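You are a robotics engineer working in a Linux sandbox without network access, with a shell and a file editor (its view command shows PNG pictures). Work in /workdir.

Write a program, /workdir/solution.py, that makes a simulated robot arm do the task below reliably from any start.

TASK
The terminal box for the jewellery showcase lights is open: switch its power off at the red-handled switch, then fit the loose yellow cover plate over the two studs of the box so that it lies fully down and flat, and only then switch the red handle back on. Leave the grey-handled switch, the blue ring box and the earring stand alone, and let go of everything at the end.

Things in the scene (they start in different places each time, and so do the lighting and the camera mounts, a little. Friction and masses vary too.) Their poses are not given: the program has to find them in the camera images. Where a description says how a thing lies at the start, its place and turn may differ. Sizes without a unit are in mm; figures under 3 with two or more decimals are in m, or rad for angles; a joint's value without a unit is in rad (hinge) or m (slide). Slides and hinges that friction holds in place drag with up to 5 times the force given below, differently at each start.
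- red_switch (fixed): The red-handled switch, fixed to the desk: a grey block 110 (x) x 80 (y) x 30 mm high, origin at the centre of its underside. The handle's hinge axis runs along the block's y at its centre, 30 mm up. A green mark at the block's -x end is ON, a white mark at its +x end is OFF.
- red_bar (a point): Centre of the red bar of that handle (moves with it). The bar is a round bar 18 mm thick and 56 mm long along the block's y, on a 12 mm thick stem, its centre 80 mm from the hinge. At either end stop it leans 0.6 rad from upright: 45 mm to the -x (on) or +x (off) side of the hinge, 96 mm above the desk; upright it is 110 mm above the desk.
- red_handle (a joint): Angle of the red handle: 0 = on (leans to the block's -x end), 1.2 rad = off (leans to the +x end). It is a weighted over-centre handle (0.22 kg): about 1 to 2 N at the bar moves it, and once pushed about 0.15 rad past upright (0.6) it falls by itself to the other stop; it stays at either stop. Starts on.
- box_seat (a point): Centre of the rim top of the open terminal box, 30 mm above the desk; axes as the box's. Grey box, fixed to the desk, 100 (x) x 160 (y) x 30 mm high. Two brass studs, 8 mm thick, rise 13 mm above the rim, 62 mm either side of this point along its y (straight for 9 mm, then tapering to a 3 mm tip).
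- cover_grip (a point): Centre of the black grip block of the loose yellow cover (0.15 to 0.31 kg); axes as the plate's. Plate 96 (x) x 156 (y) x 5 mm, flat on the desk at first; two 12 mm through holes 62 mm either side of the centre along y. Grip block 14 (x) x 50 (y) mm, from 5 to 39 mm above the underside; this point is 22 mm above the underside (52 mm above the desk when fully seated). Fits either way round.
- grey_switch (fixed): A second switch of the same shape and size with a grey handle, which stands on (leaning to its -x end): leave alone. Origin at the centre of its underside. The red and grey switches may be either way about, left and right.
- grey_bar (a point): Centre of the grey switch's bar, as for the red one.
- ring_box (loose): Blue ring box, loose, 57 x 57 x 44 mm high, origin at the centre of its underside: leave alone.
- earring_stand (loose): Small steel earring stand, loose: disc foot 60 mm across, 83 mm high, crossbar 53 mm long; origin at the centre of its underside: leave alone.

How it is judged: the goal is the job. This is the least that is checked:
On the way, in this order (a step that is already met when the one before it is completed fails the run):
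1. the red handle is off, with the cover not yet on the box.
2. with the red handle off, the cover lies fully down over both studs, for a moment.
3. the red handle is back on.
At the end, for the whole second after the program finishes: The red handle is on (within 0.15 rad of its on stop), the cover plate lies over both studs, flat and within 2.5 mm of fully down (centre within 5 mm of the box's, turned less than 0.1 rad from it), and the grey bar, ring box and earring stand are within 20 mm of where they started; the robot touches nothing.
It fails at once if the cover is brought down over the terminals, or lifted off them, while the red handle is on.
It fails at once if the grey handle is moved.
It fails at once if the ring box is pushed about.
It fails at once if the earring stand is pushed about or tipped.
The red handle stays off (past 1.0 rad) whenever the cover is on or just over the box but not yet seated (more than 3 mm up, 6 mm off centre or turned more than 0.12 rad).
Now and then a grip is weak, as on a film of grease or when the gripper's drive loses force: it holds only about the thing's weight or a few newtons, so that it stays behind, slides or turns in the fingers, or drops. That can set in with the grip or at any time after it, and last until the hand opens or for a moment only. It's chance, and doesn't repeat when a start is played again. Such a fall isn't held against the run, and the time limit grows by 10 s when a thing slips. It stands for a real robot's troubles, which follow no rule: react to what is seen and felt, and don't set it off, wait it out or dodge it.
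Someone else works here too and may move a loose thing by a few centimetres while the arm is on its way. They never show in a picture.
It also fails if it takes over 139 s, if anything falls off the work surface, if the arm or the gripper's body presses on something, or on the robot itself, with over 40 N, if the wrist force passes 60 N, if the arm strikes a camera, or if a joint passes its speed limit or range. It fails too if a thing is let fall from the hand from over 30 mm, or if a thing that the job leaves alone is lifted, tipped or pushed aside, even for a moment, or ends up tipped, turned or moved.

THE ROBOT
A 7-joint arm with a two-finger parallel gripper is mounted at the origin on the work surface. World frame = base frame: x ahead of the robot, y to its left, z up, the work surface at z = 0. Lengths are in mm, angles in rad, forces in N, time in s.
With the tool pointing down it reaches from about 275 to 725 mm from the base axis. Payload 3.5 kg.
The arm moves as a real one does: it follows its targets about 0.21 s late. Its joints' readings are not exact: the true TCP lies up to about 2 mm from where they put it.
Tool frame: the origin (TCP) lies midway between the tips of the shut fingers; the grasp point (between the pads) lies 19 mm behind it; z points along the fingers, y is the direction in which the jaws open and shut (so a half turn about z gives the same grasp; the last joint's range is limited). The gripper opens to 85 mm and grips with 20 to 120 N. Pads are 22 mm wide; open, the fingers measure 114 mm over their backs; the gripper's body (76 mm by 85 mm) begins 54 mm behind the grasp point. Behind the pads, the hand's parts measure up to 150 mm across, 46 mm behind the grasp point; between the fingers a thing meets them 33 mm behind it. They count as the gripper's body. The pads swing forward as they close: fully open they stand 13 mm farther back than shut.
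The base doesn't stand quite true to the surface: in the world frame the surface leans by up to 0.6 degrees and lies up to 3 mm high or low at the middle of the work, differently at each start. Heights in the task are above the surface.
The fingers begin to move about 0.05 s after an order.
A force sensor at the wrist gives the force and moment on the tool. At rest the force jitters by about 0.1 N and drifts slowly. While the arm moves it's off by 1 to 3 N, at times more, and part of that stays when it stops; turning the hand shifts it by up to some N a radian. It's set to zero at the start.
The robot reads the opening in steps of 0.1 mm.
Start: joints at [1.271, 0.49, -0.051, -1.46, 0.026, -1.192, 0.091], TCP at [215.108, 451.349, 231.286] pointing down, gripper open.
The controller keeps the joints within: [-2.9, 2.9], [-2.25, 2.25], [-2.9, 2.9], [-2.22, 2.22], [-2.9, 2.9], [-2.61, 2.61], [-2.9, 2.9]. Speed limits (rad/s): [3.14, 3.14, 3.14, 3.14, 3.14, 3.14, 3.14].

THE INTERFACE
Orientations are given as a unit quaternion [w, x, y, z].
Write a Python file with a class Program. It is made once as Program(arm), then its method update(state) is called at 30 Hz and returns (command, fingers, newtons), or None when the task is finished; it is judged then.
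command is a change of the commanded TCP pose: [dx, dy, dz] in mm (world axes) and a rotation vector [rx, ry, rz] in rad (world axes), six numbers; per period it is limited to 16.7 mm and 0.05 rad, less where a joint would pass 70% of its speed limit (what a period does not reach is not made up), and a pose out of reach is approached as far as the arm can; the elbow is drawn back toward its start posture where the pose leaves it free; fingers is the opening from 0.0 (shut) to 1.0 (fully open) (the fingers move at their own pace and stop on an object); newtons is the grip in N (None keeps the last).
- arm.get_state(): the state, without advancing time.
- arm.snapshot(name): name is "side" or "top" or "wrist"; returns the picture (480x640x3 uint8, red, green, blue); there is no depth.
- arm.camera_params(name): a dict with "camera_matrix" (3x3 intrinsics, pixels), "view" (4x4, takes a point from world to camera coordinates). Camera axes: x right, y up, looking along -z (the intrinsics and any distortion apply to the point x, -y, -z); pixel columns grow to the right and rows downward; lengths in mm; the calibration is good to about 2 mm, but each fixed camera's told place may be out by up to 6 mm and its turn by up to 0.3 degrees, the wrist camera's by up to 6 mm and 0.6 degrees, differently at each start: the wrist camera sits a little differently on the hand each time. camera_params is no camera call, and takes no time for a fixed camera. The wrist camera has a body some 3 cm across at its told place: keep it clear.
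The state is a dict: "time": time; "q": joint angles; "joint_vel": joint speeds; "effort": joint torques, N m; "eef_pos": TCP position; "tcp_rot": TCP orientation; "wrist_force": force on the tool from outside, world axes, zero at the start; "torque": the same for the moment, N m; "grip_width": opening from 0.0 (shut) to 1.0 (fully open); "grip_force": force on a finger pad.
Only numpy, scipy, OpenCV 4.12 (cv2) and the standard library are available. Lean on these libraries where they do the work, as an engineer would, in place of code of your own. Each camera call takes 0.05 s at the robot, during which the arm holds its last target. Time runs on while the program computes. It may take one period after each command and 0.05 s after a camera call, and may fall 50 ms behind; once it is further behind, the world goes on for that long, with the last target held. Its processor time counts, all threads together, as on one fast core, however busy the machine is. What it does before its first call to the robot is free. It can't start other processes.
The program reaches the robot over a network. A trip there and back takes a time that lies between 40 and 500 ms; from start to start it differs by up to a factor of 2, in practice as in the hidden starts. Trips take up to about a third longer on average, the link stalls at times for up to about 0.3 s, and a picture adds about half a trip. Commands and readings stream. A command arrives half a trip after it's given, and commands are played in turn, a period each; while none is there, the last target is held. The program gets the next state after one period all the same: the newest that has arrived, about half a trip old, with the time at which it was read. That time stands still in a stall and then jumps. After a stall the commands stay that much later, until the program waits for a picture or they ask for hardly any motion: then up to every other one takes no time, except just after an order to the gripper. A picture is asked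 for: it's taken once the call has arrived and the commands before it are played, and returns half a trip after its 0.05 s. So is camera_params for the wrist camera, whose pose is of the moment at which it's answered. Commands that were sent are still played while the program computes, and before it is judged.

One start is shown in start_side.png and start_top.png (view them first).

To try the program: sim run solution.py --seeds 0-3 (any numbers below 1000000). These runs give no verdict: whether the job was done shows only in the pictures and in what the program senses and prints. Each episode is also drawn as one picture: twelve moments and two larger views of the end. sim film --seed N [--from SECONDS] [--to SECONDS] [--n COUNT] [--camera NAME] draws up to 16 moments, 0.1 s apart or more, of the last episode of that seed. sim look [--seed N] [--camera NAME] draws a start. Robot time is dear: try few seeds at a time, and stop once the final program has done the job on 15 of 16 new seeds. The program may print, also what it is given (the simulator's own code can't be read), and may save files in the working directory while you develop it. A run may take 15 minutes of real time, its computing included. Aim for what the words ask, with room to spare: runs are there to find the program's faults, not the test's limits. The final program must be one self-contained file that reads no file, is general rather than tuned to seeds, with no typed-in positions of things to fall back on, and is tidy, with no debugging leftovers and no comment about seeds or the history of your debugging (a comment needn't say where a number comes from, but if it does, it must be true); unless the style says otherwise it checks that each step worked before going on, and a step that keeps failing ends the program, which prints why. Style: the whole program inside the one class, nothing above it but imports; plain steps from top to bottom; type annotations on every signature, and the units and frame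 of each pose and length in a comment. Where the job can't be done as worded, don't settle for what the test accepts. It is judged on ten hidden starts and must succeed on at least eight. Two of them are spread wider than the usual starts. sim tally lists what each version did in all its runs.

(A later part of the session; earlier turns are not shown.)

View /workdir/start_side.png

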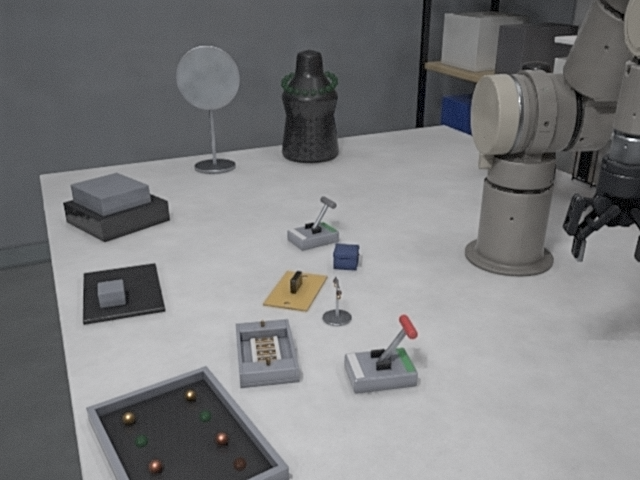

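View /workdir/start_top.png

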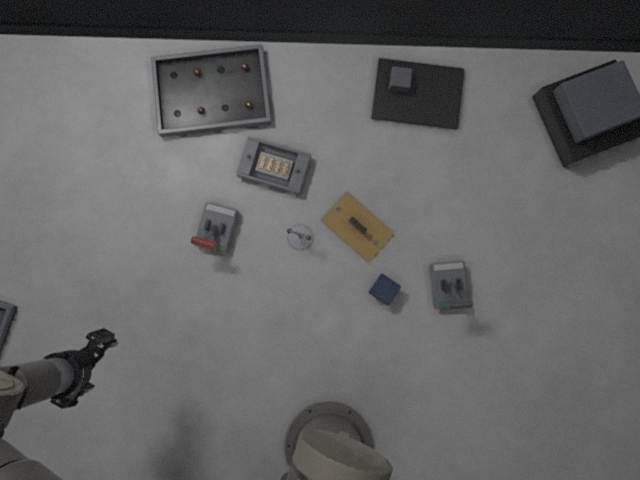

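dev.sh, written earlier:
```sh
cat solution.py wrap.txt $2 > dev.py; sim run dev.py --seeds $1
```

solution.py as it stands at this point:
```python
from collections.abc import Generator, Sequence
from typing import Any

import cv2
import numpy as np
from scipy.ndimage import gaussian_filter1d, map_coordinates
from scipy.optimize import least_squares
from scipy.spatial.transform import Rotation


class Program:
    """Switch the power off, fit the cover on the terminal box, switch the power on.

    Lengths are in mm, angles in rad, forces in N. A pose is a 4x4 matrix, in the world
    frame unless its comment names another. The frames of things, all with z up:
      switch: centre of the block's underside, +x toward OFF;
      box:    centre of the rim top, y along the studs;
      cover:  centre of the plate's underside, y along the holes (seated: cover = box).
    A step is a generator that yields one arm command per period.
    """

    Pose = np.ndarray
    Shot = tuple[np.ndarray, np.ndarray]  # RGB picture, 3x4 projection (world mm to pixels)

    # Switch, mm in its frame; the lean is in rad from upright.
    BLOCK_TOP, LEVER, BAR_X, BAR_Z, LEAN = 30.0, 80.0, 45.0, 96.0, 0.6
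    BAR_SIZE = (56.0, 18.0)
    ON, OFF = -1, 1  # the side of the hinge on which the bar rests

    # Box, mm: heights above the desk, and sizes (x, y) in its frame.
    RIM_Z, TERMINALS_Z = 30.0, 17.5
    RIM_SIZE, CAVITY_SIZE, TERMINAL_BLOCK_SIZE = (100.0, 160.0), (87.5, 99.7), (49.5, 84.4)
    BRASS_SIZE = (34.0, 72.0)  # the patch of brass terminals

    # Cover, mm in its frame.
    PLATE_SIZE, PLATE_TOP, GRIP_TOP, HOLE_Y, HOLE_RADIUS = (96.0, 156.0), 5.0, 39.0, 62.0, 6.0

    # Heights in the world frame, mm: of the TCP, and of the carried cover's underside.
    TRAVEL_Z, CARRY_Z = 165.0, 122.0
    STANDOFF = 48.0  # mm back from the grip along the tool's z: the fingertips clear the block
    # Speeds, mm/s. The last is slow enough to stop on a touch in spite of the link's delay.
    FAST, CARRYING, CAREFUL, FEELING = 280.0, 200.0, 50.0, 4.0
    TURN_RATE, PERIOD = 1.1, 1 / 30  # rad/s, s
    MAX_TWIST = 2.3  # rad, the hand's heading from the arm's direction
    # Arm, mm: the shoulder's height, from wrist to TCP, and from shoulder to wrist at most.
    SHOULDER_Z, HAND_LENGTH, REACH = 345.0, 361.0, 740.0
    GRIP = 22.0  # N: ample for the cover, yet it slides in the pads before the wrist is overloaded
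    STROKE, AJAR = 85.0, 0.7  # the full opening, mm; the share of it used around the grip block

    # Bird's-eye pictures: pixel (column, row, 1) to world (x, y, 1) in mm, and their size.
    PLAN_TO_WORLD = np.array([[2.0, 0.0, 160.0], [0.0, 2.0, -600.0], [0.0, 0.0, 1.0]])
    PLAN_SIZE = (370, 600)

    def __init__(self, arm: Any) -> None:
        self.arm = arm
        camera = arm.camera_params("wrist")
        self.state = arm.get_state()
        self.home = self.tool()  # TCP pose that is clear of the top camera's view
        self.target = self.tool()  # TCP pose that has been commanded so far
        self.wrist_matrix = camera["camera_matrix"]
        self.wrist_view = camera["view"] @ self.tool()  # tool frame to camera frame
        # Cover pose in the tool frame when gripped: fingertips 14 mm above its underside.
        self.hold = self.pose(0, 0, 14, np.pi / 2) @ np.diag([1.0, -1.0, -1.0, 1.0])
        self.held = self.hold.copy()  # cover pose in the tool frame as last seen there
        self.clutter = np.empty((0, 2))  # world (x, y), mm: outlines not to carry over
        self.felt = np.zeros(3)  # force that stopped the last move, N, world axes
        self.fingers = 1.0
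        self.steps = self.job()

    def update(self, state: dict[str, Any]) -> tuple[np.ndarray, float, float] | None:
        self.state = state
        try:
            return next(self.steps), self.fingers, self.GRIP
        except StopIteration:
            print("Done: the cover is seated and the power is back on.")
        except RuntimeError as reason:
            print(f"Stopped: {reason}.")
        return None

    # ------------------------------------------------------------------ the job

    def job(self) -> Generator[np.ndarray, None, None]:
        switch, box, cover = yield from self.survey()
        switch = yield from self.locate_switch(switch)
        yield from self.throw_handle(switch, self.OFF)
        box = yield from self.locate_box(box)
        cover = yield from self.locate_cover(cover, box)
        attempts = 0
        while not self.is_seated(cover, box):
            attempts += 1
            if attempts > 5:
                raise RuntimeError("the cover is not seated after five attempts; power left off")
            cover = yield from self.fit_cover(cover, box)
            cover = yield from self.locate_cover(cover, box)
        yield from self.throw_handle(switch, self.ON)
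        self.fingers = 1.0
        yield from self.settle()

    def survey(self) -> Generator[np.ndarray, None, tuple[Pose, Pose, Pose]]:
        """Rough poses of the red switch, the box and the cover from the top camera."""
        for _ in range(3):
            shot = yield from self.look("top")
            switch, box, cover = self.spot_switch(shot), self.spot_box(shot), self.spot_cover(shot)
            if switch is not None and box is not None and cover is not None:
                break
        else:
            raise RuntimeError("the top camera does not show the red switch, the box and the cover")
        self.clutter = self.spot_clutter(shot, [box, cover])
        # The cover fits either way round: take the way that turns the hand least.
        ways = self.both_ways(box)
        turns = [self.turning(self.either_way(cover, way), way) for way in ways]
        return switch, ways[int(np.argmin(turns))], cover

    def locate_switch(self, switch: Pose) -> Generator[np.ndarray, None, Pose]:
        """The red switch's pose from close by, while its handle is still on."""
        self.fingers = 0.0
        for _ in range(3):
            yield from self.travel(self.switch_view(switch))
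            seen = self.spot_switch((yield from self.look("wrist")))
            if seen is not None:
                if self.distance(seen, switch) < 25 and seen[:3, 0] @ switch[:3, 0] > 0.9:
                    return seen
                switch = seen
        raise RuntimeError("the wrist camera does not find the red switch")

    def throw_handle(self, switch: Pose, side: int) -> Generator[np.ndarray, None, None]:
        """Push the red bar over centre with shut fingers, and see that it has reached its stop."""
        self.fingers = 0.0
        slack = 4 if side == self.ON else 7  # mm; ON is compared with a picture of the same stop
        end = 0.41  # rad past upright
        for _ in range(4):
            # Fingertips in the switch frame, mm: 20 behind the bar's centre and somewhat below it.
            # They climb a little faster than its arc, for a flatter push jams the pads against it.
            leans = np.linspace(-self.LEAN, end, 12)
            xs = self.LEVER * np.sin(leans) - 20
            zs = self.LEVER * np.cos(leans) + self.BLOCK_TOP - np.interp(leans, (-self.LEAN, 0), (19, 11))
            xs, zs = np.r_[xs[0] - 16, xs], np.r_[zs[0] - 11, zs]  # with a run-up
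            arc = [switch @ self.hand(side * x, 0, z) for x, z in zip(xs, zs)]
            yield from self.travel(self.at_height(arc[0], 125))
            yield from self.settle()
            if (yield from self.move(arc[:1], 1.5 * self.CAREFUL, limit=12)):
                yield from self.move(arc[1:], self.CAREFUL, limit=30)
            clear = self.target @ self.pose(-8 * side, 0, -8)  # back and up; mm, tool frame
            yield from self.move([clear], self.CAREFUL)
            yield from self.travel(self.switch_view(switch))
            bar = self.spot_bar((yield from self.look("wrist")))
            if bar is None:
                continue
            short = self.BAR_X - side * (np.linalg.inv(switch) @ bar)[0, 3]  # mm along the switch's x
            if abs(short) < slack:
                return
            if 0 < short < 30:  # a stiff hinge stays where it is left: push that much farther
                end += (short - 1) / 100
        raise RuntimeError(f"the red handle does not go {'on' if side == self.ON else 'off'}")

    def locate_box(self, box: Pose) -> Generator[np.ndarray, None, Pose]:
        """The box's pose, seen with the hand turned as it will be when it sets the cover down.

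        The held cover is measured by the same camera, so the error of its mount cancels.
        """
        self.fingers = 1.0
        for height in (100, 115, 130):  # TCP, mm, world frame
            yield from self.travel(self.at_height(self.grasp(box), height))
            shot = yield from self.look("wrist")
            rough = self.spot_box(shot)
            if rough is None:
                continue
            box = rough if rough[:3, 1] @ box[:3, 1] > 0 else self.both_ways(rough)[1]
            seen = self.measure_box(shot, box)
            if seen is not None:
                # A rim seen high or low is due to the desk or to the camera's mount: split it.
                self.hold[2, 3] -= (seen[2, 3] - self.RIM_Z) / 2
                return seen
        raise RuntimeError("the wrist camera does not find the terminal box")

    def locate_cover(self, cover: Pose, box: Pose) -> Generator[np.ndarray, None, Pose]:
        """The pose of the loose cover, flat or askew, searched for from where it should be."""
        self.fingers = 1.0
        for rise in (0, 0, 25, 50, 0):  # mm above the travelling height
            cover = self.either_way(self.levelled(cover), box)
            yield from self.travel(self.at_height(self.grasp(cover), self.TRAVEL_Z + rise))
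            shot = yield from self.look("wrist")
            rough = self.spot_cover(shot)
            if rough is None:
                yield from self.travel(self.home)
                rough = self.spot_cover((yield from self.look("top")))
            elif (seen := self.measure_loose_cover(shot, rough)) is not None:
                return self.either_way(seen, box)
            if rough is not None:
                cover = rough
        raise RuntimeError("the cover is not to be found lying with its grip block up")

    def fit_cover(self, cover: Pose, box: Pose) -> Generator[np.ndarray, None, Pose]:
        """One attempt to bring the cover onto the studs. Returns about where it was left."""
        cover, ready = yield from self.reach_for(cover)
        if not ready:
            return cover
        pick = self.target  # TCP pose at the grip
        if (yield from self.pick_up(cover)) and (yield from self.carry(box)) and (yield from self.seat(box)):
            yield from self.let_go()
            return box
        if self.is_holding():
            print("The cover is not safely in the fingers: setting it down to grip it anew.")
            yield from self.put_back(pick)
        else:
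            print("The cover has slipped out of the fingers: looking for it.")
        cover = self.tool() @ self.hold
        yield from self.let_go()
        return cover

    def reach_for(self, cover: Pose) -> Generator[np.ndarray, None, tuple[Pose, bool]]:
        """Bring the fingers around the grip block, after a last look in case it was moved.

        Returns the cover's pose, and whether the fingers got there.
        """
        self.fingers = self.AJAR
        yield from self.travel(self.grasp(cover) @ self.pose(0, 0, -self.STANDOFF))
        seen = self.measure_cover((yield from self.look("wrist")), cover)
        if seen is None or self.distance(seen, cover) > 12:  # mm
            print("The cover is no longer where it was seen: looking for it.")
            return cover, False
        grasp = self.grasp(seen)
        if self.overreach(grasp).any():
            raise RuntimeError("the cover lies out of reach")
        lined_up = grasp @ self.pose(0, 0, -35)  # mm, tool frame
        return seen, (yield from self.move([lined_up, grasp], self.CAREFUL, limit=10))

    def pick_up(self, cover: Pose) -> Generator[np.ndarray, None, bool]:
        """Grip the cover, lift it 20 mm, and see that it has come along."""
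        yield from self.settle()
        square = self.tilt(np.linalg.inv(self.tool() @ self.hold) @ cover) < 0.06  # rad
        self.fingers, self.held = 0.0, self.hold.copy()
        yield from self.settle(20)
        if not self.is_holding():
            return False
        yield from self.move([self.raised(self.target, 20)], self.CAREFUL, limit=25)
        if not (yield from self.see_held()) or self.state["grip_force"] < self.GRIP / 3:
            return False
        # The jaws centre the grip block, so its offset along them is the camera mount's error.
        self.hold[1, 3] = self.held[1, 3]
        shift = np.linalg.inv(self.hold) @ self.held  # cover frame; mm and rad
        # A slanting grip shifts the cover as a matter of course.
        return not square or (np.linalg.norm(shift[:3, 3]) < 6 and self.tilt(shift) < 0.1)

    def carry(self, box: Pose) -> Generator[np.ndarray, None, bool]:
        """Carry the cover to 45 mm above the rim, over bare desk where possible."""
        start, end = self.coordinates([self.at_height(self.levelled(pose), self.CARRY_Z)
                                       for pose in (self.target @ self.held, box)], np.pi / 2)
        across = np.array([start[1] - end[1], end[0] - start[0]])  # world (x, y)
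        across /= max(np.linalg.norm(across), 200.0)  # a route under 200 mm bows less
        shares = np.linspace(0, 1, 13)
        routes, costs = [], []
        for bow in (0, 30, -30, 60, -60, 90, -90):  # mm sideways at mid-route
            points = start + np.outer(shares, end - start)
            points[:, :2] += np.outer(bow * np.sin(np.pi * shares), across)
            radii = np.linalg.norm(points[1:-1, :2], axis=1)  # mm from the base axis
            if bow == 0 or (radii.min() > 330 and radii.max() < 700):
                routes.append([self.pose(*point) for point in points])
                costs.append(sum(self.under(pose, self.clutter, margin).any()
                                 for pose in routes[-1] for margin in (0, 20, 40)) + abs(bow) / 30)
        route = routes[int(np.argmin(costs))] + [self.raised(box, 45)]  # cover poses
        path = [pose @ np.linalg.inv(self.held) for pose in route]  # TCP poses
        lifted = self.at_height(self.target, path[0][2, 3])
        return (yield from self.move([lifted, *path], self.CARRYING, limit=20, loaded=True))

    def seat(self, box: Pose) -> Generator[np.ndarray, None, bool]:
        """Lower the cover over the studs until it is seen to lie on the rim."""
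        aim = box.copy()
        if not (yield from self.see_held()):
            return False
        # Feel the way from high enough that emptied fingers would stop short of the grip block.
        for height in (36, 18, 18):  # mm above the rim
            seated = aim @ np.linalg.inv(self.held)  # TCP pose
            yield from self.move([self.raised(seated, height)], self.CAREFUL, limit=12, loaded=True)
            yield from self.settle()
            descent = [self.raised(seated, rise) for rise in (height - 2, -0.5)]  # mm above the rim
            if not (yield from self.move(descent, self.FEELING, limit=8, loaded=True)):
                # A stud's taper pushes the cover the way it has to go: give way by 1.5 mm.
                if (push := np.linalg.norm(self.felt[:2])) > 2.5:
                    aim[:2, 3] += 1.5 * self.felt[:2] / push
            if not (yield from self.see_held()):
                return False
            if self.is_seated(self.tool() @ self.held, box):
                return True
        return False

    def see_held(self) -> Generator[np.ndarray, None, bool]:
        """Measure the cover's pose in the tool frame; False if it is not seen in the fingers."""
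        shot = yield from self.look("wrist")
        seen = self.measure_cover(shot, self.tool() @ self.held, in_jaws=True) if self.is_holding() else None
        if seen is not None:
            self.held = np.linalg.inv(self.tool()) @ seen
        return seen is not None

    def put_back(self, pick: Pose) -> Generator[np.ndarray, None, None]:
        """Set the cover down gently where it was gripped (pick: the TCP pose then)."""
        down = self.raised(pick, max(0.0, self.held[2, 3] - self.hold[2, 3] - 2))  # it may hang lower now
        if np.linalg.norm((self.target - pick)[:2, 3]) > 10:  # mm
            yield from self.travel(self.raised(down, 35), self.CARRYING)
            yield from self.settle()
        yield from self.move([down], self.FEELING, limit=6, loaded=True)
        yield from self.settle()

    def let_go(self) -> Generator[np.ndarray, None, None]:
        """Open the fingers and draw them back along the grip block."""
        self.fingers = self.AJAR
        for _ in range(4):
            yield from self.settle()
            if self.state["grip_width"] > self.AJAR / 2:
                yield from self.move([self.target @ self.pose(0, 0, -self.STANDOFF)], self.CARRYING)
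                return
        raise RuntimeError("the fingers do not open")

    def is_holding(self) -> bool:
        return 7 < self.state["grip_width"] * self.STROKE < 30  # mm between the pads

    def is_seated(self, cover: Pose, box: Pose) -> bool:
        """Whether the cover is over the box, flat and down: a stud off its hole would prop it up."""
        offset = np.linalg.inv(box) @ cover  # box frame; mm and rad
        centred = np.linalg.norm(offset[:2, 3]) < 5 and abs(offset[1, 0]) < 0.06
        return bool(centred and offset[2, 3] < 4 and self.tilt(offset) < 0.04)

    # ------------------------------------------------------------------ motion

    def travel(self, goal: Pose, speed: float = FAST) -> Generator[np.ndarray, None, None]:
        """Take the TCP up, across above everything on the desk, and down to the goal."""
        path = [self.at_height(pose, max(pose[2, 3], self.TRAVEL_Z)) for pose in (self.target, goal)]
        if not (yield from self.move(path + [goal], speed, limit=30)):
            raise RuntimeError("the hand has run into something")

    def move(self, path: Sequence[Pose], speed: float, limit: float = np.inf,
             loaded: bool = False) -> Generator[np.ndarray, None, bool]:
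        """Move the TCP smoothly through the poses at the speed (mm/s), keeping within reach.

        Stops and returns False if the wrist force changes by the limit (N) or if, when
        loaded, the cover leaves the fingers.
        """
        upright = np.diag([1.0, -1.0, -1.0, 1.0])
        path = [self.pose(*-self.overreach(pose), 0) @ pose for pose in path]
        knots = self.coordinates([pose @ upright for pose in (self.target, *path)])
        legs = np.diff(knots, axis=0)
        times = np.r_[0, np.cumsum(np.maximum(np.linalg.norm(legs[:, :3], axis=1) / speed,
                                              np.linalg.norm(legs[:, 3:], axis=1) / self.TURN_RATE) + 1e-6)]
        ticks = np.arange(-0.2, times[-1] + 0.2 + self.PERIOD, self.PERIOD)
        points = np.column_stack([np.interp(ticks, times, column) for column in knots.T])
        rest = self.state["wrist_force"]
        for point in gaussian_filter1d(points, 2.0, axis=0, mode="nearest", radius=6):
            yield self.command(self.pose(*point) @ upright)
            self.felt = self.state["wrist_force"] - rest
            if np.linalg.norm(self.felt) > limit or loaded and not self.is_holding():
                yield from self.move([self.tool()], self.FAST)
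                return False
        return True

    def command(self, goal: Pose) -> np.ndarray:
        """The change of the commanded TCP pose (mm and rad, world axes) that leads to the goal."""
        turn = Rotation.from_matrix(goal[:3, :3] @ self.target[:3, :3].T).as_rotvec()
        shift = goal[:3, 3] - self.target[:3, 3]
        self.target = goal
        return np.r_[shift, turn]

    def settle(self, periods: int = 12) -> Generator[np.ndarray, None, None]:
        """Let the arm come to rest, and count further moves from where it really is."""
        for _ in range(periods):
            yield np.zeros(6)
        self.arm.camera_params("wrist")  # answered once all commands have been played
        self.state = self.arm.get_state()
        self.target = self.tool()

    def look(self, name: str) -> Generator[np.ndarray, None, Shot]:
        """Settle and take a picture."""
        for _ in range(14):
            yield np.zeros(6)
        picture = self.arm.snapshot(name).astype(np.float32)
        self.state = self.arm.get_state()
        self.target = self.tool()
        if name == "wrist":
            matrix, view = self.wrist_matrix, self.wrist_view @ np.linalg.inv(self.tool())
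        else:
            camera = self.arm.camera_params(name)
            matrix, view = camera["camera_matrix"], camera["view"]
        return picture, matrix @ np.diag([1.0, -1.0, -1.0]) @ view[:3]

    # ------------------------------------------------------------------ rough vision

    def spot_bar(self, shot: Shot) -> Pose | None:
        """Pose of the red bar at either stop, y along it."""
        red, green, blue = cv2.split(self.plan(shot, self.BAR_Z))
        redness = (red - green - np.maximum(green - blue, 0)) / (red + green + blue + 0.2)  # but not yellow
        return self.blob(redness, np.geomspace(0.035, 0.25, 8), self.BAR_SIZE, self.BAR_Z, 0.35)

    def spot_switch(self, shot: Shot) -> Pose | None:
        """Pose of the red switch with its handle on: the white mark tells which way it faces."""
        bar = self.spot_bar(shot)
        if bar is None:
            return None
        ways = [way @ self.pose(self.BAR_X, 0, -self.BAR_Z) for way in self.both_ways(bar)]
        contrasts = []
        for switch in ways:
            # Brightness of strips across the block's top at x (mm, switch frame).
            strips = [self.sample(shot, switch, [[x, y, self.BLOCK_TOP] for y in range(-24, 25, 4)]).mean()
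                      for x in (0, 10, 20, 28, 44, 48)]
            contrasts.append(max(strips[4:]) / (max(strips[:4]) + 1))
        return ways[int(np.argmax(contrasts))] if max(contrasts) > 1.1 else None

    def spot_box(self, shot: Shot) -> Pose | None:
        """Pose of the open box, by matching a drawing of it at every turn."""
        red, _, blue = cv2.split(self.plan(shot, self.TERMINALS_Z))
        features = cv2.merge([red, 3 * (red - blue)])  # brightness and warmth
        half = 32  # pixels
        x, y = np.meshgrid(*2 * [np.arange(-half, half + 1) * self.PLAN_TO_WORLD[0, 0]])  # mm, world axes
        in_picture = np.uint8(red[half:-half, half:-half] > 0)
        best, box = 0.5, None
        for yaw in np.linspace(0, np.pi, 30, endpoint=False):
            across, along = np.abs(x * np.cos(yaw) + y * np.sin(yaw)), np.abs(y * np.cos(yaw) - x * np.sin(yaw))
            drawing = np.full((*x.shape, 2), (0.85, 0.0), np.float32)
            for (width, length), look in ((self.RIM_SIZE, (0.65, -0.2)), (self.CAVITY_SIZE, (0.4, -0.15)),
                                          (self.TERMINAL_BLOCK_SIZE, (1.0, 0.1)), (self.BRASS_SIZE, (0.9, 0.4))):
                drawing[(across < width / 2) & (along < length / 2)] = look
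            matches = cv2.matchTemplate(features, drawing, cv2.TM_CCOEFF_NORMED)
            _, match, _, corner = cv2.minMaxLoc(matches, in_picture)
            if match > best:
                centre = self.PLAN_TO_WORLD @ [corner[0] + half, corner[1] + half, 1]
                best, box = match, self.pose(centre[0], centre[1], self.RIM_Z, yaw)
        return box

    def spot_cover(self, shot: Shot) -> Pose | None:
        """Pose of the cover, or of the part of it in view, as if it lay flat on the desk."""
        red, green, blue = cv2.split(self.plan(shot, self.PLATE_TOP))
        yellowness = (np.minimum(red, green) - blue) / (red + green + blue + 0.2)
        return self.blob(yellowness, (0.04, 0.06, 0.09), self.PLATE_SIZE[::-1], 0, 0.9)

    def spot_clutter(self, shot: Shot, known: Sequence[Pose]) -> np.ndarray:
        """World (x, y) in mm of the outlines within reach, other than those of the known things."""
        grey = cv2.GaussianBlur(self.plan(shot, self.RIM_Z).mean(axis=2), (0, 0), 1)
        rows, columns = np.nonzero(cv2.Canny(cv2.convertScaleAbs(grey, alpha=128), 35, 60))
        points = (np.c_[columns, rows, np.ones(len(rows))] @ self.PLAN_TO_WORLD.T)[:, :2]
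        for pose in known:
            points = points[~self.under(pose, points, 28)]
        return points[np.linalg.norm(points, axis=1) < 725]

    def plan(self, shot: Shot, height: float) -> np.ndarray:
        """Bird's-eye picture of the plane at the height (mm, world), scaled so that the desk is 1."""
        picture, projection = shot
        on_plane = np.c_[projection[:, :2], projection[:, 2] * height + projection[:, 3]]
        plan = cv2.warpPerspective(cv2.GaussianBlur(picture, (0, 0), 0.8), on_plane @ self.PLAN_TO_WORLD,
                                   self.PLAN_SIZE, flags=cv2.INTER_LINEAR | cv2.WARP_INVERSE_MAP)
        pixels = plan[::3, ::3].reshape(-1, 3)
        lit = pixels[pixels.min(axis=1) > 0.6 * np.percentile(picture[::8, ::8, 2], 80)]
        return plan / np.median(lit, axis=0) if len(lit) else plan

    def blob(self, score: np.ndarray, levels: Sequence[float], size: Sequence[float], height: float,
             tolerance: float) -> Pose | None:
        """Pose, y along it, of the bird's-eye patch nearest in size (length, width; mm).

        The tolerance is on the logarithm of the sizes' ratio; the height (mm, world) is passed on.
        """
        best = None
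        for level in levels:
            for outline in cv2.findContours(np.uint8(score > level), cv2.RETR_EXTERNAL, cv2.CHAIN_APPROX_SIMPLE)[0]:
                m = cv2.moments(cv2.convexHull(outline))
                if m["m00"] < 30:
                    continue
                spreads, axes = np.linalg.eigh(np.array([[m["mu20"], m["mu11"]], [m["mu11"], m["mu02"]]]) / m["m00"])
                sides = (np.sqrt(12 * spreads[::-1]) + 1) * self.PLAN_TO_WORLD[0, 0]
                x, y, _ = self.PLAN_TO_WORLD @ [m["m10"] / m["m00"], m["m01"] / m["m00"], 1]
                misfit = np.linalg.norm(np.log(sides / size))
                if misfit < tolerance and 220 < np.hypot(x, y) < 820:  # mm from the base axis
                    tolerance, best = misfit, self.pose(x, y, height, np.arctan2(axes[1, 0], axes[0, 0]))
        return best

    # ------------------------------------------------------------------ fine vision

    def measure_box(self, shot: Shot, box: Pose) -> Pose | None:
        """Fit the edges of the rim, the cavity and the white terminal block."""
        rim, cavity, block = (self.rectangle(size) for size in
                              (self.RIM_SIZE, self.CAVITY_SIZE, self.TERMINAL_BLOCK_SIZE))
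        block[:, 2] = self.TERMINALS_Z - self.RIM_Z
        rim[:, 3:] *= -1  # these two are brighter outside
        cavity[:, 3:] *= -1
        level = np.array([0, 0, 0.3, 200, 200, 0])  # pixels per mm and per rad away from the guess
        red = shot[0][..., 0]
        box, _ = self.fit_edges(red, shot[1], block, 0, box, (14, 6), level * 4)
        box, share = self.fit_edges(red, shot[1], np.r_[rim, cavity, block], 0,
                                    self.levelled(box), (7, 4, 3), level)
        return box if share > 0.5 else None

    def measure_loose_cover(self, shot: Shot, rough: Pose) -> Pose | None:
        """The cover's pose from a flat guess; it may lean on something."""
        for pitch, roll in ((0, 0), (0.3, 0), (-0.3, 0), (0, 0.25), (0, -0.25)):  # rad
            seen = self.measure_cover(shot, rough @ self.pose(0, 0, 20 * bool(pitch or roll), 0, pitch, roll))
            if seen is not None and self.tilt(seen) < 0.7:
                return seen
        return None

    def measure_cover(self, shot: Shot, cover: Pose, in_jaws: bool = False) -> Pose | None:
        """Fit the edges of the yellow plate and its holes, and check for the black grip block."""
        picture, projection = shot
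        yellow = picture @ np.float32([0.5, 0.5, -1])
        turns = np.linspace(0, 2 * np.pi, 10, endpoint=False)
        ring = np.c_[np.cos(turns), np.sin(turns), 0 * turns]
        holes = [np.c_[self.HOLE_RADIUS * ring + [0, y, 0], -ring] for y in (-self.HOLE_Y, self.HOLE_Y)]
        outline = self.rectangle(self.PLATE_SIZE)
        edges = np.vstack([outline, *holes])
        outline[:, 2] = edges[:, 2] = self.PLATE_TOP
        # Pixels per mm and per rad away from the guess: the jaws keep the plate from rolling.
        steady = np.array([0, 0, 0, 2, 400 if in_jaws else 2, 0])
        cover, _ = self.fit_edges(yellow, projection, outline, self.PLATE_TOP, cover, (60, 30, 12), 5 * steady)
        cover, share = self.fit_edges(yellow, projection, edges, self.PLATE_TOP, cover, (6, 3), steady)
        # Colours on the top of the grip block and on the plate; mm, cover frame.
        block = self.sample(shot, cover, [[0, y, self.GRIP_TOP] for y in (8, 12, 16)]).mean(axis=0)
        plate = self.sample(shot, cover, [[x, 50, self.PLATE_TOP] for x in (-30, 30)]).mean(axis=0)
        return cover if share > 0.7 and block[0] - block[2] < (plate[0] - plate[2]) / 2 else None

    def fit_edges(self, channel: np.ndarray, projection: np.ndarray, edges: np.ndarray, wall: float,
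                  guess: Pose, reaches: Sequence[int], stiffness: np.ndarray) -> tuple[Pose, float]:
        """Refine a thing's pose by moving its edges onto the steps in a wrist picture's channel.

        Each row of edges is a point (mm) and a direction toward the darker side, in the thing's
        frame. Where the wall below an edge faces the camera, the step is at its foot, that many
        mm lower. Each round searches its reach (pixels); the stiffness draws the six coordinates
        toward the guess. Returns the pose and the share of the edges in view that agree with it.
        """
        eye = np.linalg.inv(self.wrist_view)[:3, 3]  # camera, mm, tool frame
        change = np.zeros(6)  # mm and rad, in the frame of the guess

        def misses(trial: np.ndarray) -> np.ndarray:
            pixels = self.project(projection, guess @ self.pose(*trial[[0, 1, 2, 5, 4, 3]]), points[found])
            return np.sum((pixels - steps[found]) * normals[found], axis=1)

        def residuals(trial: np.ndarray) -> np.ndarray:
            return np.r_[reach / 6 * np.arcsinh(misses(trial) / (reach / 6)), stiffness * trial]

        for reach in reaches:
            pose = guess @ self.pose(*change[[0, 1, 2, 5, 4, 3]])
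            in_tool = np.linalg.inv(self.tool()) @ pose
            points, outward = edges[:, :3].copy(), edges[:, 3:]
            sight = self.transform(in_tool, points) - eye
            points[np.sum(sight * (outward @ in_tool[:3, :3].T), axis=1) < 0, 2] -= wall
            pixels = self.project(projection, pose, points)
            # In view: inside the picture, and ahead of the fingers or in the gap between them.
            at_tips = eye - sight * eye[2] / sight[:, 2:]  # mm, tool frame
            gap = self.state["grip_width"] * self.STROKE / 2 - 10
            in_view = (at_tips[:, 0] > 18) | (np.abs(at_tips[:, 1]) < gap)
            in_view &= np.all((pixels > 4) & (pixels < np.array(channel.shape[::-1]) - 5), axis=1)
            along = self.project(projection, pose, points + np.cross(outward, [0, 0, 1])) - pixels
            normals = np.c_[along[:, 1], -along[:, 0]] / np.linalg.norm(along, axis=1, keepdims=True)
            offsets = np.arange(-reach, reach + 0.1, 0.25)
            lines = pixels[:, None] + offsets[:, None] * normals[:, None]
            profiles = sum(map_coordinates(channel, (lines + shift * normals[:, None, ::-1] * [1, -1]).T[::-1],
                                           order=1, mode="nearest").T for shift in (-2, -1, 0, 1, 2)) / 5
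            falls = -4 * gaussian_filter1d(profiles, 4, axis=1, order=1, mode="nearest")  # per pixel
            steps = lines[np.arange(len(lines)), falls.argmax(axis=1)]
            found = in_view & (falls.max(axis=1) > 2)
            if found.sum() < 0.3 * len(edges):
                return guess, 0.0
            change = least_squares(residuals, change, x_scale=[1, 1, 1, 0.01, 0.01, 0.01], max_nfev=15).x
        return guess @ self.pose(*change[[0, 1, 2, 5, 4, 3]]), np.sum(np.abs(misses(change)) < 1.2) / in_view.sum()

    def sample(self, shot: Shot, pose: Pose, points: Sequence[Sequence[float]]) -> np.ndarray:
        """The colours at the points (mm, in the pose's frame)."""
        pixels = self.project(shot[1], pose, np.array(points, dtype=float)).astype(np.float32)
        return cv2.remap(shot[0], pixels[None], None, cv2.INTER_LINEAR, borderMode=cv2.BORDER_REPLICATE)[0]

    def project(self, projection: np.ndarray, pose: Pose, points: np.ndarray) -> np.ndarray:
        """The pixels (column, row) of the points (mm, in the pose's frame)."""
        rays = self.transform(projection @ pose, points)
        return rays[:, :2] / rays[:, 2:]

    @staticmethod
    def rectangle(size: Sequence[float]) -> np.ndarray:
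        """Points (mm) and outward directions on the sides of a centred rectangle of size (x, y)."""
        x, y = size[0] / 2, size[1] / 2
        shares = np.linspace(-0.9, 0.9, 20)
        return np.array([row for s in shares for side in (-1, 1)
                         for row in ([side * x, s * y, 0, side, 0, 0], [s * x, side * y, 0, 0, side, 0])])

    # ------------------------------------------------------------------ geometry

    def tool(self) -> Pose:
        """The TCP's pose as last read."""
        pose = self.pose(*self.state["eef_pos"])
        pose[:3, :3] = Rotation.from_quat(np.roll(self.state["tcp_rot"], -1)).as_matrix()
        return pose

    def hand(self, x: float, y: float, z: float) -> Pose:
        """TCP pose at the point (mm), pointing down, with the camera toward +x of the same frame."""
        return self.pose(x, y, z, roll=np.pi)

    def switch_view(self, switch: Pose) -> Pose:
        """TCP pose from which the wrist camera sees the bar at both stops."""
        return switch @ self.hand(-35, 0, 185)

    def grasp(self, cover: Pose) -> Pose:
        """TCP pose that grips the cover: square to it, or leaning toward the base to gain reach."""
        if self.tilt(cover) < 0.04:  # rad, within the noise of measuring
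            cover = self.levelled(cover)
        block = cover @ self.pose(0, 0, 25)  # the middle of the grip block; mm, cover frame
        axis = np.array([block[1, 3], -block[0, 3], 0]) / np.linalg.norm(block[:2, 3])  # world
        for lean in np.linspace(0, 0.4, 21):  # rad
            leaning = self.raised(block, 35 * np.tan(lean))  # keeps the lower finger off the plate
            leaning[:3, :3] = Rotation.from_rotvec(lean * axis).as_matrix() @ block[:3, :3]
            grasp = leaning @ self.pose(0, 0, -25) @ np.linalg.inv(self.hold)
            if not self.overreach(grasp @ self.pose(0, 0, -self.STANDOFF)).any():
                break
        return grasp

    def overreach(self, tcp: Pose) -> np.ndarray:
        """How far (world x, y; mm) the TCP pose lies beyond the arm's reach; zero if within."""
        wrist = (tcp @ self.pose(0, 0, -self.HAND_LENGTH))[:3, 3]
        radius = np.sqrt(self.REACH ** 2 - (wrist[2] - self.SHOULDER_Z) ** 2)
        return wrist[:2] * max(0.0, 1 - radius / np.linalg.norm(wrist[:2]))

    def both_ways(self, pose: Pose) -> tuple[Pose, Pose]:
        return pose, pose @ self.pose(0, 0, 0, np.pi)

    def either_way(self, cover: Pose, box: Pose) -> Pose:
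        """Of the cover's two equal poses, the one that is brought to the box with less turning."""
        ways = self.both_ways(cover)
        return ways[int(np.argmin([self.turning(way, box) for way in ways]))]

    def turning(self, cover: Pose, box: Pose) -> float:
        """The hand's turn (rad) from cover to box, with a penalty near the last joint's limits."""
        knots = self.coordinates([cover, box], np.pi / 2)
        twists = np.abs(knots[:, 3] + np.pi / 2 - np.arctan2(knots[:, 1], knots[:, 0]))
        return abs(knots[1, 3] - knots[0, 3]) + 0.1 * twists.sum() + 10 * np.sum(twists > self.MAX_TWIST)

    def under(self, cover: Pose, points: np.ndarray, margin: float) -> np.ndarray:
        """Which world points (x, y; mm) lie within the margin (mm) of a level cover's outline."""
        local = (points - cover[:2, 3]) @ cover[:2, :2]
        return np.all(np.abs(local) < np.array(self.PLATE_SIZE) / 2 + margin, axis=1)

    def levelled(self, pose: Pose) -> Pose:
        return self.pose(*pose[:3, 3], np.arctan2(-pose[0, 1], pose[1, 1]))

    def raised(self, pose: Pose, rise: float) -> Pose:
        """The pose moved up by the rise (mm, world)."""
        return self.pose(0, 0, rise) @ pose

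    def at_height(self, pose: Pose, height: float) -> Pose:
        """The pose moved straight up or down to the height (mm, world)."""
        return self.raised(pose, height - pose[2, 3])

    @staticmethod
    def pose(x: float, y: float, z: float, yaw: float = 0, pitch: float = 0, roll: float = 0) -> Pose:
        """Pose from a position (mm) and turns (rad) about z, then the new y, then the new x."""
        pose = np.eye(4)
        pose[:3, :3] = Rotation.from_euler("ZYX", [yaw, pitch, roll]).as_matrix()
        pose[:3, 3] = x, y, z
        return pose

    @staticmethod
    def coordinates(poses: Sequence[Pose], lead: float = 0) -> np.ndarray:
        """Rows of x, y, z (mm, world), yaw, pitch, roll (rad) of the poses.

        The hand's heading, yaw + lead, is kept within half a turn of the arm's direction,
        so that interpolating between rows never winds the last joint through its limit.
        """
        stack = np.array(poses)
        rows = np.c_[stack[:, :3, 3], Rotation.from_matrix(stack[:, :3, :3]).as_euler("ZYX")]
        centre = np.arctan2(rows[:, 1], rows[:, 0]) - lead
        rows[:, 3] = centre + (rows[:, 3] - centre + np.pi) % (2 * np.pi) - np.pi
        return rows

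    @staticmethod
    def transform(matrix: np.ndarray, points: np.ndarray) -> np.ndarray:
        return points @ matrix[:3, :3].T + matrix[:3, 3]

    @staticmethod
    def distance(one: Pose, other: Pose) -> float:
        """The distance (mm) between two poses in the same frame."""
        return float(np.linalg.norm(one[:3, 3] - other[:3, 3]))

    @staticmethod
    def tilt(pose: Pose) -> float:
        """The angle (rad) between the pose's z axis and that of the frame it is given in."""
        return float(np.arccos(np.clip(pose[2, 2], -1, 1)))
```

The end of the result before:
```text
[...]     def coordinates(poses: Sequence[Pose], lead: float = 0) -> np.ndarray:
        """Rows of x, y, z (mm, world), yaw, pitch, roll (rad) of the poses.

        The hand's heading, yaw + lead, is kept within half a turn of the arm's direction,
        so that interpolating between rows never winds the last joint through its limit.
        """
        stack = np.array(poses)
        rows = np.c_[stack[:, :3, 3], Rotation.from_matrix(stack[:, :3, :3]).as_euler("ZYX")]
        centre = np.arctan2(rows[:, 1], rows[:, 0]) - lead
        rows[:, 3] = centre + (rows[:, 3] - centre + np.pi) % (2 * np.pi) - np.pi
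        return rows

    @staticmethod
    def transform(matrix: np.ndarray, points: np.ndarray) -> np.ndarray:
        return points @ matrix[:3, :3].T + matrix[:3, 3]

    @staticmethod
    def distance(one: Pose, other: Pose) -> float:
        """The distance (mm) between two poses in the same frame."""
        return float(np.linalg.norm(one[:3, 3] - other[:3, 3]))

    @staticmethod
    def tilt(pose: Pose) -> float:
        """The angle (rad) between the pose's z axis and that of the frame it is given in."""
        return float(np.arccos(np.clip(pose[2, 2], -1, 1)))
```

```bash
cd /workdir; python3 - <<'E'
s=open('solution.py').read()
def R(a,b):
    global s
    assert s.count(a)==1,a
    s=s.replace(a,b)
def B(a,b,new):
    global s
    i=s.index(a); j=s.index(b,i); s=s[:i]+new+s[j:]
R("path = [self.pose(*-self.overreach(pose), 0) @ pose for pose in path]","path = [self.leaned(pose, self.overreach(pose) / self.HAND_LENGTH) for pose in path]")
R("at the speed (mm/s), keeping within reach.","at the speed (mm/s), leaning where reach is short.")
R("if self.overreach(grasp).any():","if self.overreach(grasp) > 0:")
B("        axis = np.array([block[1, 3]","    def both_ways",'''        for lean in np.linspace(0, 0.4, 21):  # rad
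            leaning = self.raised(self.leaned(block, lean), 35 * np.tan(lean))  # lower finger off the plate
            grasp = leaning @ self.pose(0, 0, -25) @ np.linalg.inv(self.hold)
            if self.overreach(grasp @ self.pose(0, 0, -self.STANDOFF)) == 0:
                break
        return grasp

    def overreach(self, tcp: Pose) -> float:
        """How far (mm, outward from the base axis) the TCP pose puts the wrist beyond its reach."""
        wrist = (tcp @ self.pose(0, 0, -self.HAND_LENGTH))[:3, 3]  # mm, world frame
        radius = np.sqrt(self.REACH ** 2 - (wrist[2] - self.SHOULDER_Z) ** 2)
        return max(0.0, float(np.linalg.norm(wrist[:2]) - radius))

    def leaned(self, pose: Pose, lean: float) -> Pose:
        """The pose tipped about its origin by the lean (rad), its upper side toward the base."""
        axis = np.array([pose[1, 3], -pose[0, 3], 0]) / np.linalg.norm(pose[:2, 3])  # world axes
        tipped = pose.copy()
        tipped[:3, :3] = Rotation.from_rotvec(lean * axis).as_matrix() @ pose[:3, :3]
        return tipped

''')
R("offset[2, 3] < 4 and","offset[2, 3] < 5 and")
R("if abs(short) < slack:","if -12 < short < slack:")
R("""                break
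        else:
            raise RuntimeError("the top""","""                break
            self.home = self.pose(0, 0, 0, 0.2) @ self.home  # swing the arm farther out of the view
            yield from self.travel(self.home)
        else:
            raise RuntimeError("the top""")
R("seen[:3, 0] @ switch[:3, 0] > 0.9:","seen[:3, 0] @ switch[:3, 0] > 0.9:  # mm; same facing")
R("self.at_height(arc[0], 125))","self.at_height(arc[0], 125))  # mm, world frame")
R("""rad
            seen = self.measure_cover(shot, rough @ self.pose(0, 0, 20 * bool(pitch or roll), 0, pitch, roll))
""","""rad
            rise = 20 if pitch or roll else 0  # mm, cover frame
            seen = self.measure_cover(shot, rough @ self.pose(0, 0, rise, 0, pitch, roll))
""")
R("self.STROKE / 2 - 10\n","self.STROKE / 2 - 10  # mm along the tool's y\n")
R("sees the bar at both stops.\"\"\"\n        return switch @ self.hand(-35, 0, 185)","sees the bar at both stops.\"\"\"\n        return switch @ self.hand(-35, 0, 185)  # mm, switch frame")
R("points = points[~self.under(pose, points, 28)]","points = points[~self.under(pose, points, 28)]  # mm, to take in its shadow")
R("axis=1) < 725]","axis=1) < 725]  # mm from the base axis")
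R("""    def both_ways(self, pose: Pose) -> tuple[Pose, Pose]:
""","""    def both_ways(self, pose: Pose) -> tuple[Pose, Pose]:
        \"\"\"The pose, and the same turned half round about its own z.\"\"\"
""")
R("""    def levelled(self, pose: Pose) -> Pose:
""","""    def levelled(self, pose: Pose) -> Pose:
        \"\"\"The pose with its z turned upright in the world frame, its y keeping its heading.\"\"\"
""")
R("""    def transform(matrix: np.ndarray, points: np.ndarray) -> np.ndarray:
""","""    def transform(matrix: np.ndarray, points: np.ndarray) -> np.ndarray:
        \"\"\"The points (mm, in the matrix's source frame) taken through a pose or a projection.\"\"\"
""")
open('solution.py','w').write(s)
E
awk 'length>120' solution.py; for s in 117 114 116 107; do bash dev.sh $s; done
```

```text
seed 117: ran (75.88 s, 1.2 s of it while the program computed)
  peaks (forces smoothed over 0.04 s; joint_speed as a share of its limit): {'wrist_N': 17.96, 'joint_speed': 0.33}; upsets: ['cover was moved 29 mm at 24.9 s']
  printed:
    id 12738
    22.7 thrown 1 [ 586.6 -373.9    5.7] bar [42.1  2.7] F 3.0
    25.9 box [575.4  -5.7  25.6 -16.9  -0.    0.4] 0.83
    29.0 cover [ 564.4  249.6   -1.6 -153.6    0.8   -0.1] 1.0
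    31.1 cover [564.8 248.7  -1.7  26.4  -0.7   0.3] 1.0
    36.4 held [  -0.1    0.8   15.8   90.1    0.  -179.9] 1.0 grip 24 [ 0.7  1.7 -1.3]
    40.3 held [  -0.     0.8   15.8   90.1    0.  -179.8] 1.0 grip 24 [ 0.4  0.2 -1. ]
    52.5 held [  -0.     0.7   15.6   90.     0.  -179.9] 0.91 grip 27 [-4.   1.5 17.5]
    52.5 seated? True [ 0.6 -0.   1.5] [-0.1 -0.1  0.1]
    55.9 cover [577.2  -5.9  27.6 163.2   0.6  -0.7] 0.89
    55.9 seated? True [1.7 0.4 2. ] [ 0.3 -0.6  0.1]
    73.5 thrown -1 [ 586.6 -373.9    5.7] bar [-41.1   1. ] F 5.0
    Done: the cover is seated and the power is back on.
    maxF 18.2 at 52.6 max|q7| 1.47
seed 117 drawn, picture: /workdir/pics/film_19_117.png
1 run
seed 114: ran (55.11 s, 1.25 s of it while the program computed)
  peaks (forces smoothed over 0.04 s; joint_speed as a share of its limit): {'wrist_N': 11.08, 'joint_speed': 0.42}
  printed:
    id 13825
    11.9 thrown 1 [434.9 212.9   0.4] bar [43.   3.3] F 2.6
    15.0 box [705.9  18.8  26.9   2.4  -0.1  -0. ] 0.87
    18.6 cover [ 620.3 -272.8   -0.7  -78.5   -0.6    0.7] 1.0
    20.4 cover [ 620.1 -272.4   -2.1  -78.5   -0.5    0.6] 0.99
    25.4 held [   0.6    0.6   13.5   89.9    0.  -179.8] 1.0 grip 22 [-0.4 -1.  -2.5]
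    29.1 held [   0.7    0.6   13.7   89.9    0.  -179.9] 0.93 grip 22 [-0.3  0.6 -2.2]
    40.9 held [  0.4   0.5  13.7  89.8   0.  180. ] 0.93 grip 24 [-1.9  2.  10.9]
    40.9 seated? True [ 0.6 -0.6  0.8] [-0.2 -0.1  0. ]
    44.0 cover [ 707.1   18.6   28.3 -177.5    0.5    0.1] 0.95
    44.0 seated? True [ 1.2 -0.2  1.5] [-0.1 -0.4  0. ]
    53.0 thrown -1 [434.9 212.9   0.4] bar [-45.1   0.4] F 3.4
    Done: the cover is seated and the power is back on.
    maxF 11.4 at 41.2 max|q7| 1.44
seed 114 drawn, picture: /workdir/pics/film_20_114.png
1 run
seed 116: ran (60.37 s, 1.23 s of it while the program computed)
  peaks (forces smoothed over 0.04 s; joint_speed as a share of its limit): {'wrist_N': 7.44, 'joint_speed': 0.4}
  printed:
    id 13753
    13.8 thrown 1 [ 446.4 -235.7    3.4] bar [46.5  0.9] F 2.5
    17.4 box [651.6 226.7  33.9 195.5   0.    0.4] 0.78
    21.5 cover [ 635.9 -250.8    2.  -164.4   -0.     0.4] 1.0
    23.5 cover [ 635.5 -247.5    1.1 -164.2   -0.5    0.4] 0.96
    28.7 held [   0.9   -2.6   10.4   90.3   -0.  -179.5] 1.0 grip 24 [-2.5 -0.8 -2.1]
    33.3 held [   1.    -2.6   10.2   90.3   -0.  -179.7] 1.0 grip 24 [-2.8 -0.7 -1.9]
    45.4 held [   1.    -2.6   10.1   90.2   -0.  -179.8] 0.93 grip 25 [-3.4 -1.3  2.7]
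    45.4 seated? True [-0.1  0.  -0.3] [-0.1  0.   0.1]
    48.7 cover [652.3 225.7  34.3 195.5   0.1   0.9] 0.94
    48.7 seated? True [-0.4  1.2  0.3] [ 0.6  0.1 -0. ]
    58.1 thrown -1 [ 446.4 -235.7    3.4] bar [-44.7  -0.4] F 4.9
    Done: the cover is seated and the power is back on.
    maxF 8.2 at 27.4 max|q7| 1.81
seed 116 drawn, picture: /workdir/pics/film_21_116.png
1 run
seed 107: ran (59.86 s, 1.25 s of it while the program computed)
  peaks (forces smoothed over 0.04 s; joint_speed as a share of its limit): {'wrist_N': 12.2, 'joint_speed': 0.4}
  printed:
    id 13702
    14.3 thrown 1 [ 423.7 -364.5   11.3] bar [45.9  0.9] F 2.9
    17.9 box [ 552.4 -193.4   26.9 -195.3    0.2   -0. ] 0.87
    21.5 cover [ 537.3  137.3   -2.5 -133.4    0.3    0.3] 0.99
    23.4 cover [ 535.8  136.3   -3.1 -133.5   -0.     0.4] 0.96
    28.6 held [  -0.3    2.1   14.8   89.7   -0.  -179.6] 1.0 grip 25 [-1.6  0.4 -2.9]
    32.9 held [  -0.2    2.1   15.1   89.7   -0.  -179.4] 1.0 grip 25 [-1.6  1.6 -2.8]
    44.8 held [   0.2    2.1   14.4   89.7   -0.  -178.9] 0.91 grip 27 [-3.1  3.2 11.6]
    44.8 seated? True [-1.1  0.8  2.2] [ 0.5  0.2 -0. ]
    48.1 cover [ 554.2 -195.5   29.6 -195.2    0.2    1.1] 0.94
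    48.1 seated? True [-2.3  1.6  2.7] [ 1.1 -0.   0.1]
    57.6 thrown -1 [ 423.7 -364.5   11.3] bar [-45.   -0.5] F 3.5
    Done: the cover is seated and the power is back on.
    maxF 12.5 at 44.9 max|q7| 1.62
seed 107 drawn, picture: /workdir/pics/film_22_107.png
1 run
```

```bash
cd /workdir; python3 - <<'E'
s=open('solution.py').read()
def R(a,b):
    global s
    assert s.count(a)==1,a
    s=s.replace(a,b)
R("slack = 4 if","slack = 3 if")
R("end += (short - 1) / 100","end += (short - 0.5) / 100")
R("(height - 2, -0.5)","(height - 2, 0)")
open('solution.py','w').write(s)
E
sim run solution.py --seeds 1000-1007
```

```text
seed 1000: ran (61.93 s, 1.29 s of it while the program computed)
  peaks (forces smoothed over 0.04 s; joint_speed as a share of its limit): {'wrist_N': 3.37, 'joint_speed': 0.47}; upsets: ['cover was moved 30 mm at 8.4 s']
  printed:
    Done: the cover is seated and the power is back on.
seed 1001: ran (109.2 s, 1.23 s of it while the program computed)
  peaks (forces smoothed over 0.04 s; joint_speed as a share of its limit): {'wrist_N': 5.72, 'joint_speed': 0.46}; upsets: ['cover was moved 31 mm at 28.4 s']
  printed:
    The cover is not safely in the fingers: setting it down to grip it anew.
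    The cover is not safely in the fingers: setting it down to grip it anew.
    Done: the cover is seated and the power is back on.
seed 1002: ran (54.62 s, 1.1 s of it while the program computed)
  peaks (forces smoothed over 0.04 s; joint_speed as a share of its limit): {'wrist_N': 3.27, 'joint_speed': 0.27}
  printed:
    Done: the cover is seated and the power is back on.
seed 1003: ran (55.32 s, 1.19 s of it while the program computed)
  peaks (forces smoothed over 0.04 s; joint_speed as a share of its limit): {'wrist_N': 6.66, 'joint_speed': 0.27}; upsets: ['cover was moved 34 mm at 4.6 s']
  printed:
    Done: the cover is seated and the power is back on.
seed 1004: ran (56.19 s, 1.23 s of it while the program computed)
  peaks (forces smoothed over 0.04 s; joint_speed as a share of its limit): {'wrist_N': 3.73, 'joint_speed': 0.42}; upsets: ['cover was moved 32 mm at 18.6 s']
  printed:
    Done: the cover is seated and the power is back on.
seed 1005: ran (77.0 s, 1.28 s of it while the program computed)
  peaks (forces smoothed over 0.04 s; joint_speed as a share of its limit): {'wrist_N': 8.14, 'joint_speed': 0.43}
  printed:
    The cover has slipped out of the fingers: looking for it.
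    Done: the cover is seated and the power is back on.
seed 1006: ran (58.29 s, 1.27 s of it while the program computed)
  peaks (forces smoothed over 0.04 s; joint_speed as a share of its limit): {'wrist_N': 6.05, 'joint_speed': 0.42}; upsets: ['cover was moved 27 mm at 9.0 s']
  printed:
    Done: the cover is seated and the power is back on.
seed 1007: ran (63.95 s, 1.19 s of it while the program computed)
  peaks (forces smoothed over 0.04 s; joint_speed as a share of its limit): {'wrist_N': 22.19, 'joint_speed': 0.42}; upsets: ['cover was moved 19 mm at 14.5 s']
  printed:
    Done: the cover is seated and the power is back on.
seed 1000 drawn, picture: /workdir/pics/film_30_1000.png
seed 1001 drawn, picture: /workdir/pics/film_30_1001.png
seed 1002 drawn, picture: /workdir/pics/film_30_1002.png
seed 1003 drawn, picture: /workdir/pics/film_30_1003.png
seed 1004 drawn, picture: /workdir/pics/film_30_1004.png
seed 1005 drawn, picture: /workdir/pics/film_30_1005.png
seed 1006 drawn, picture: /workdir/pics/film_30_1006.png
seed 1007 drawn, picture: /workdir/pics/film_30_1007.png
8 run
```

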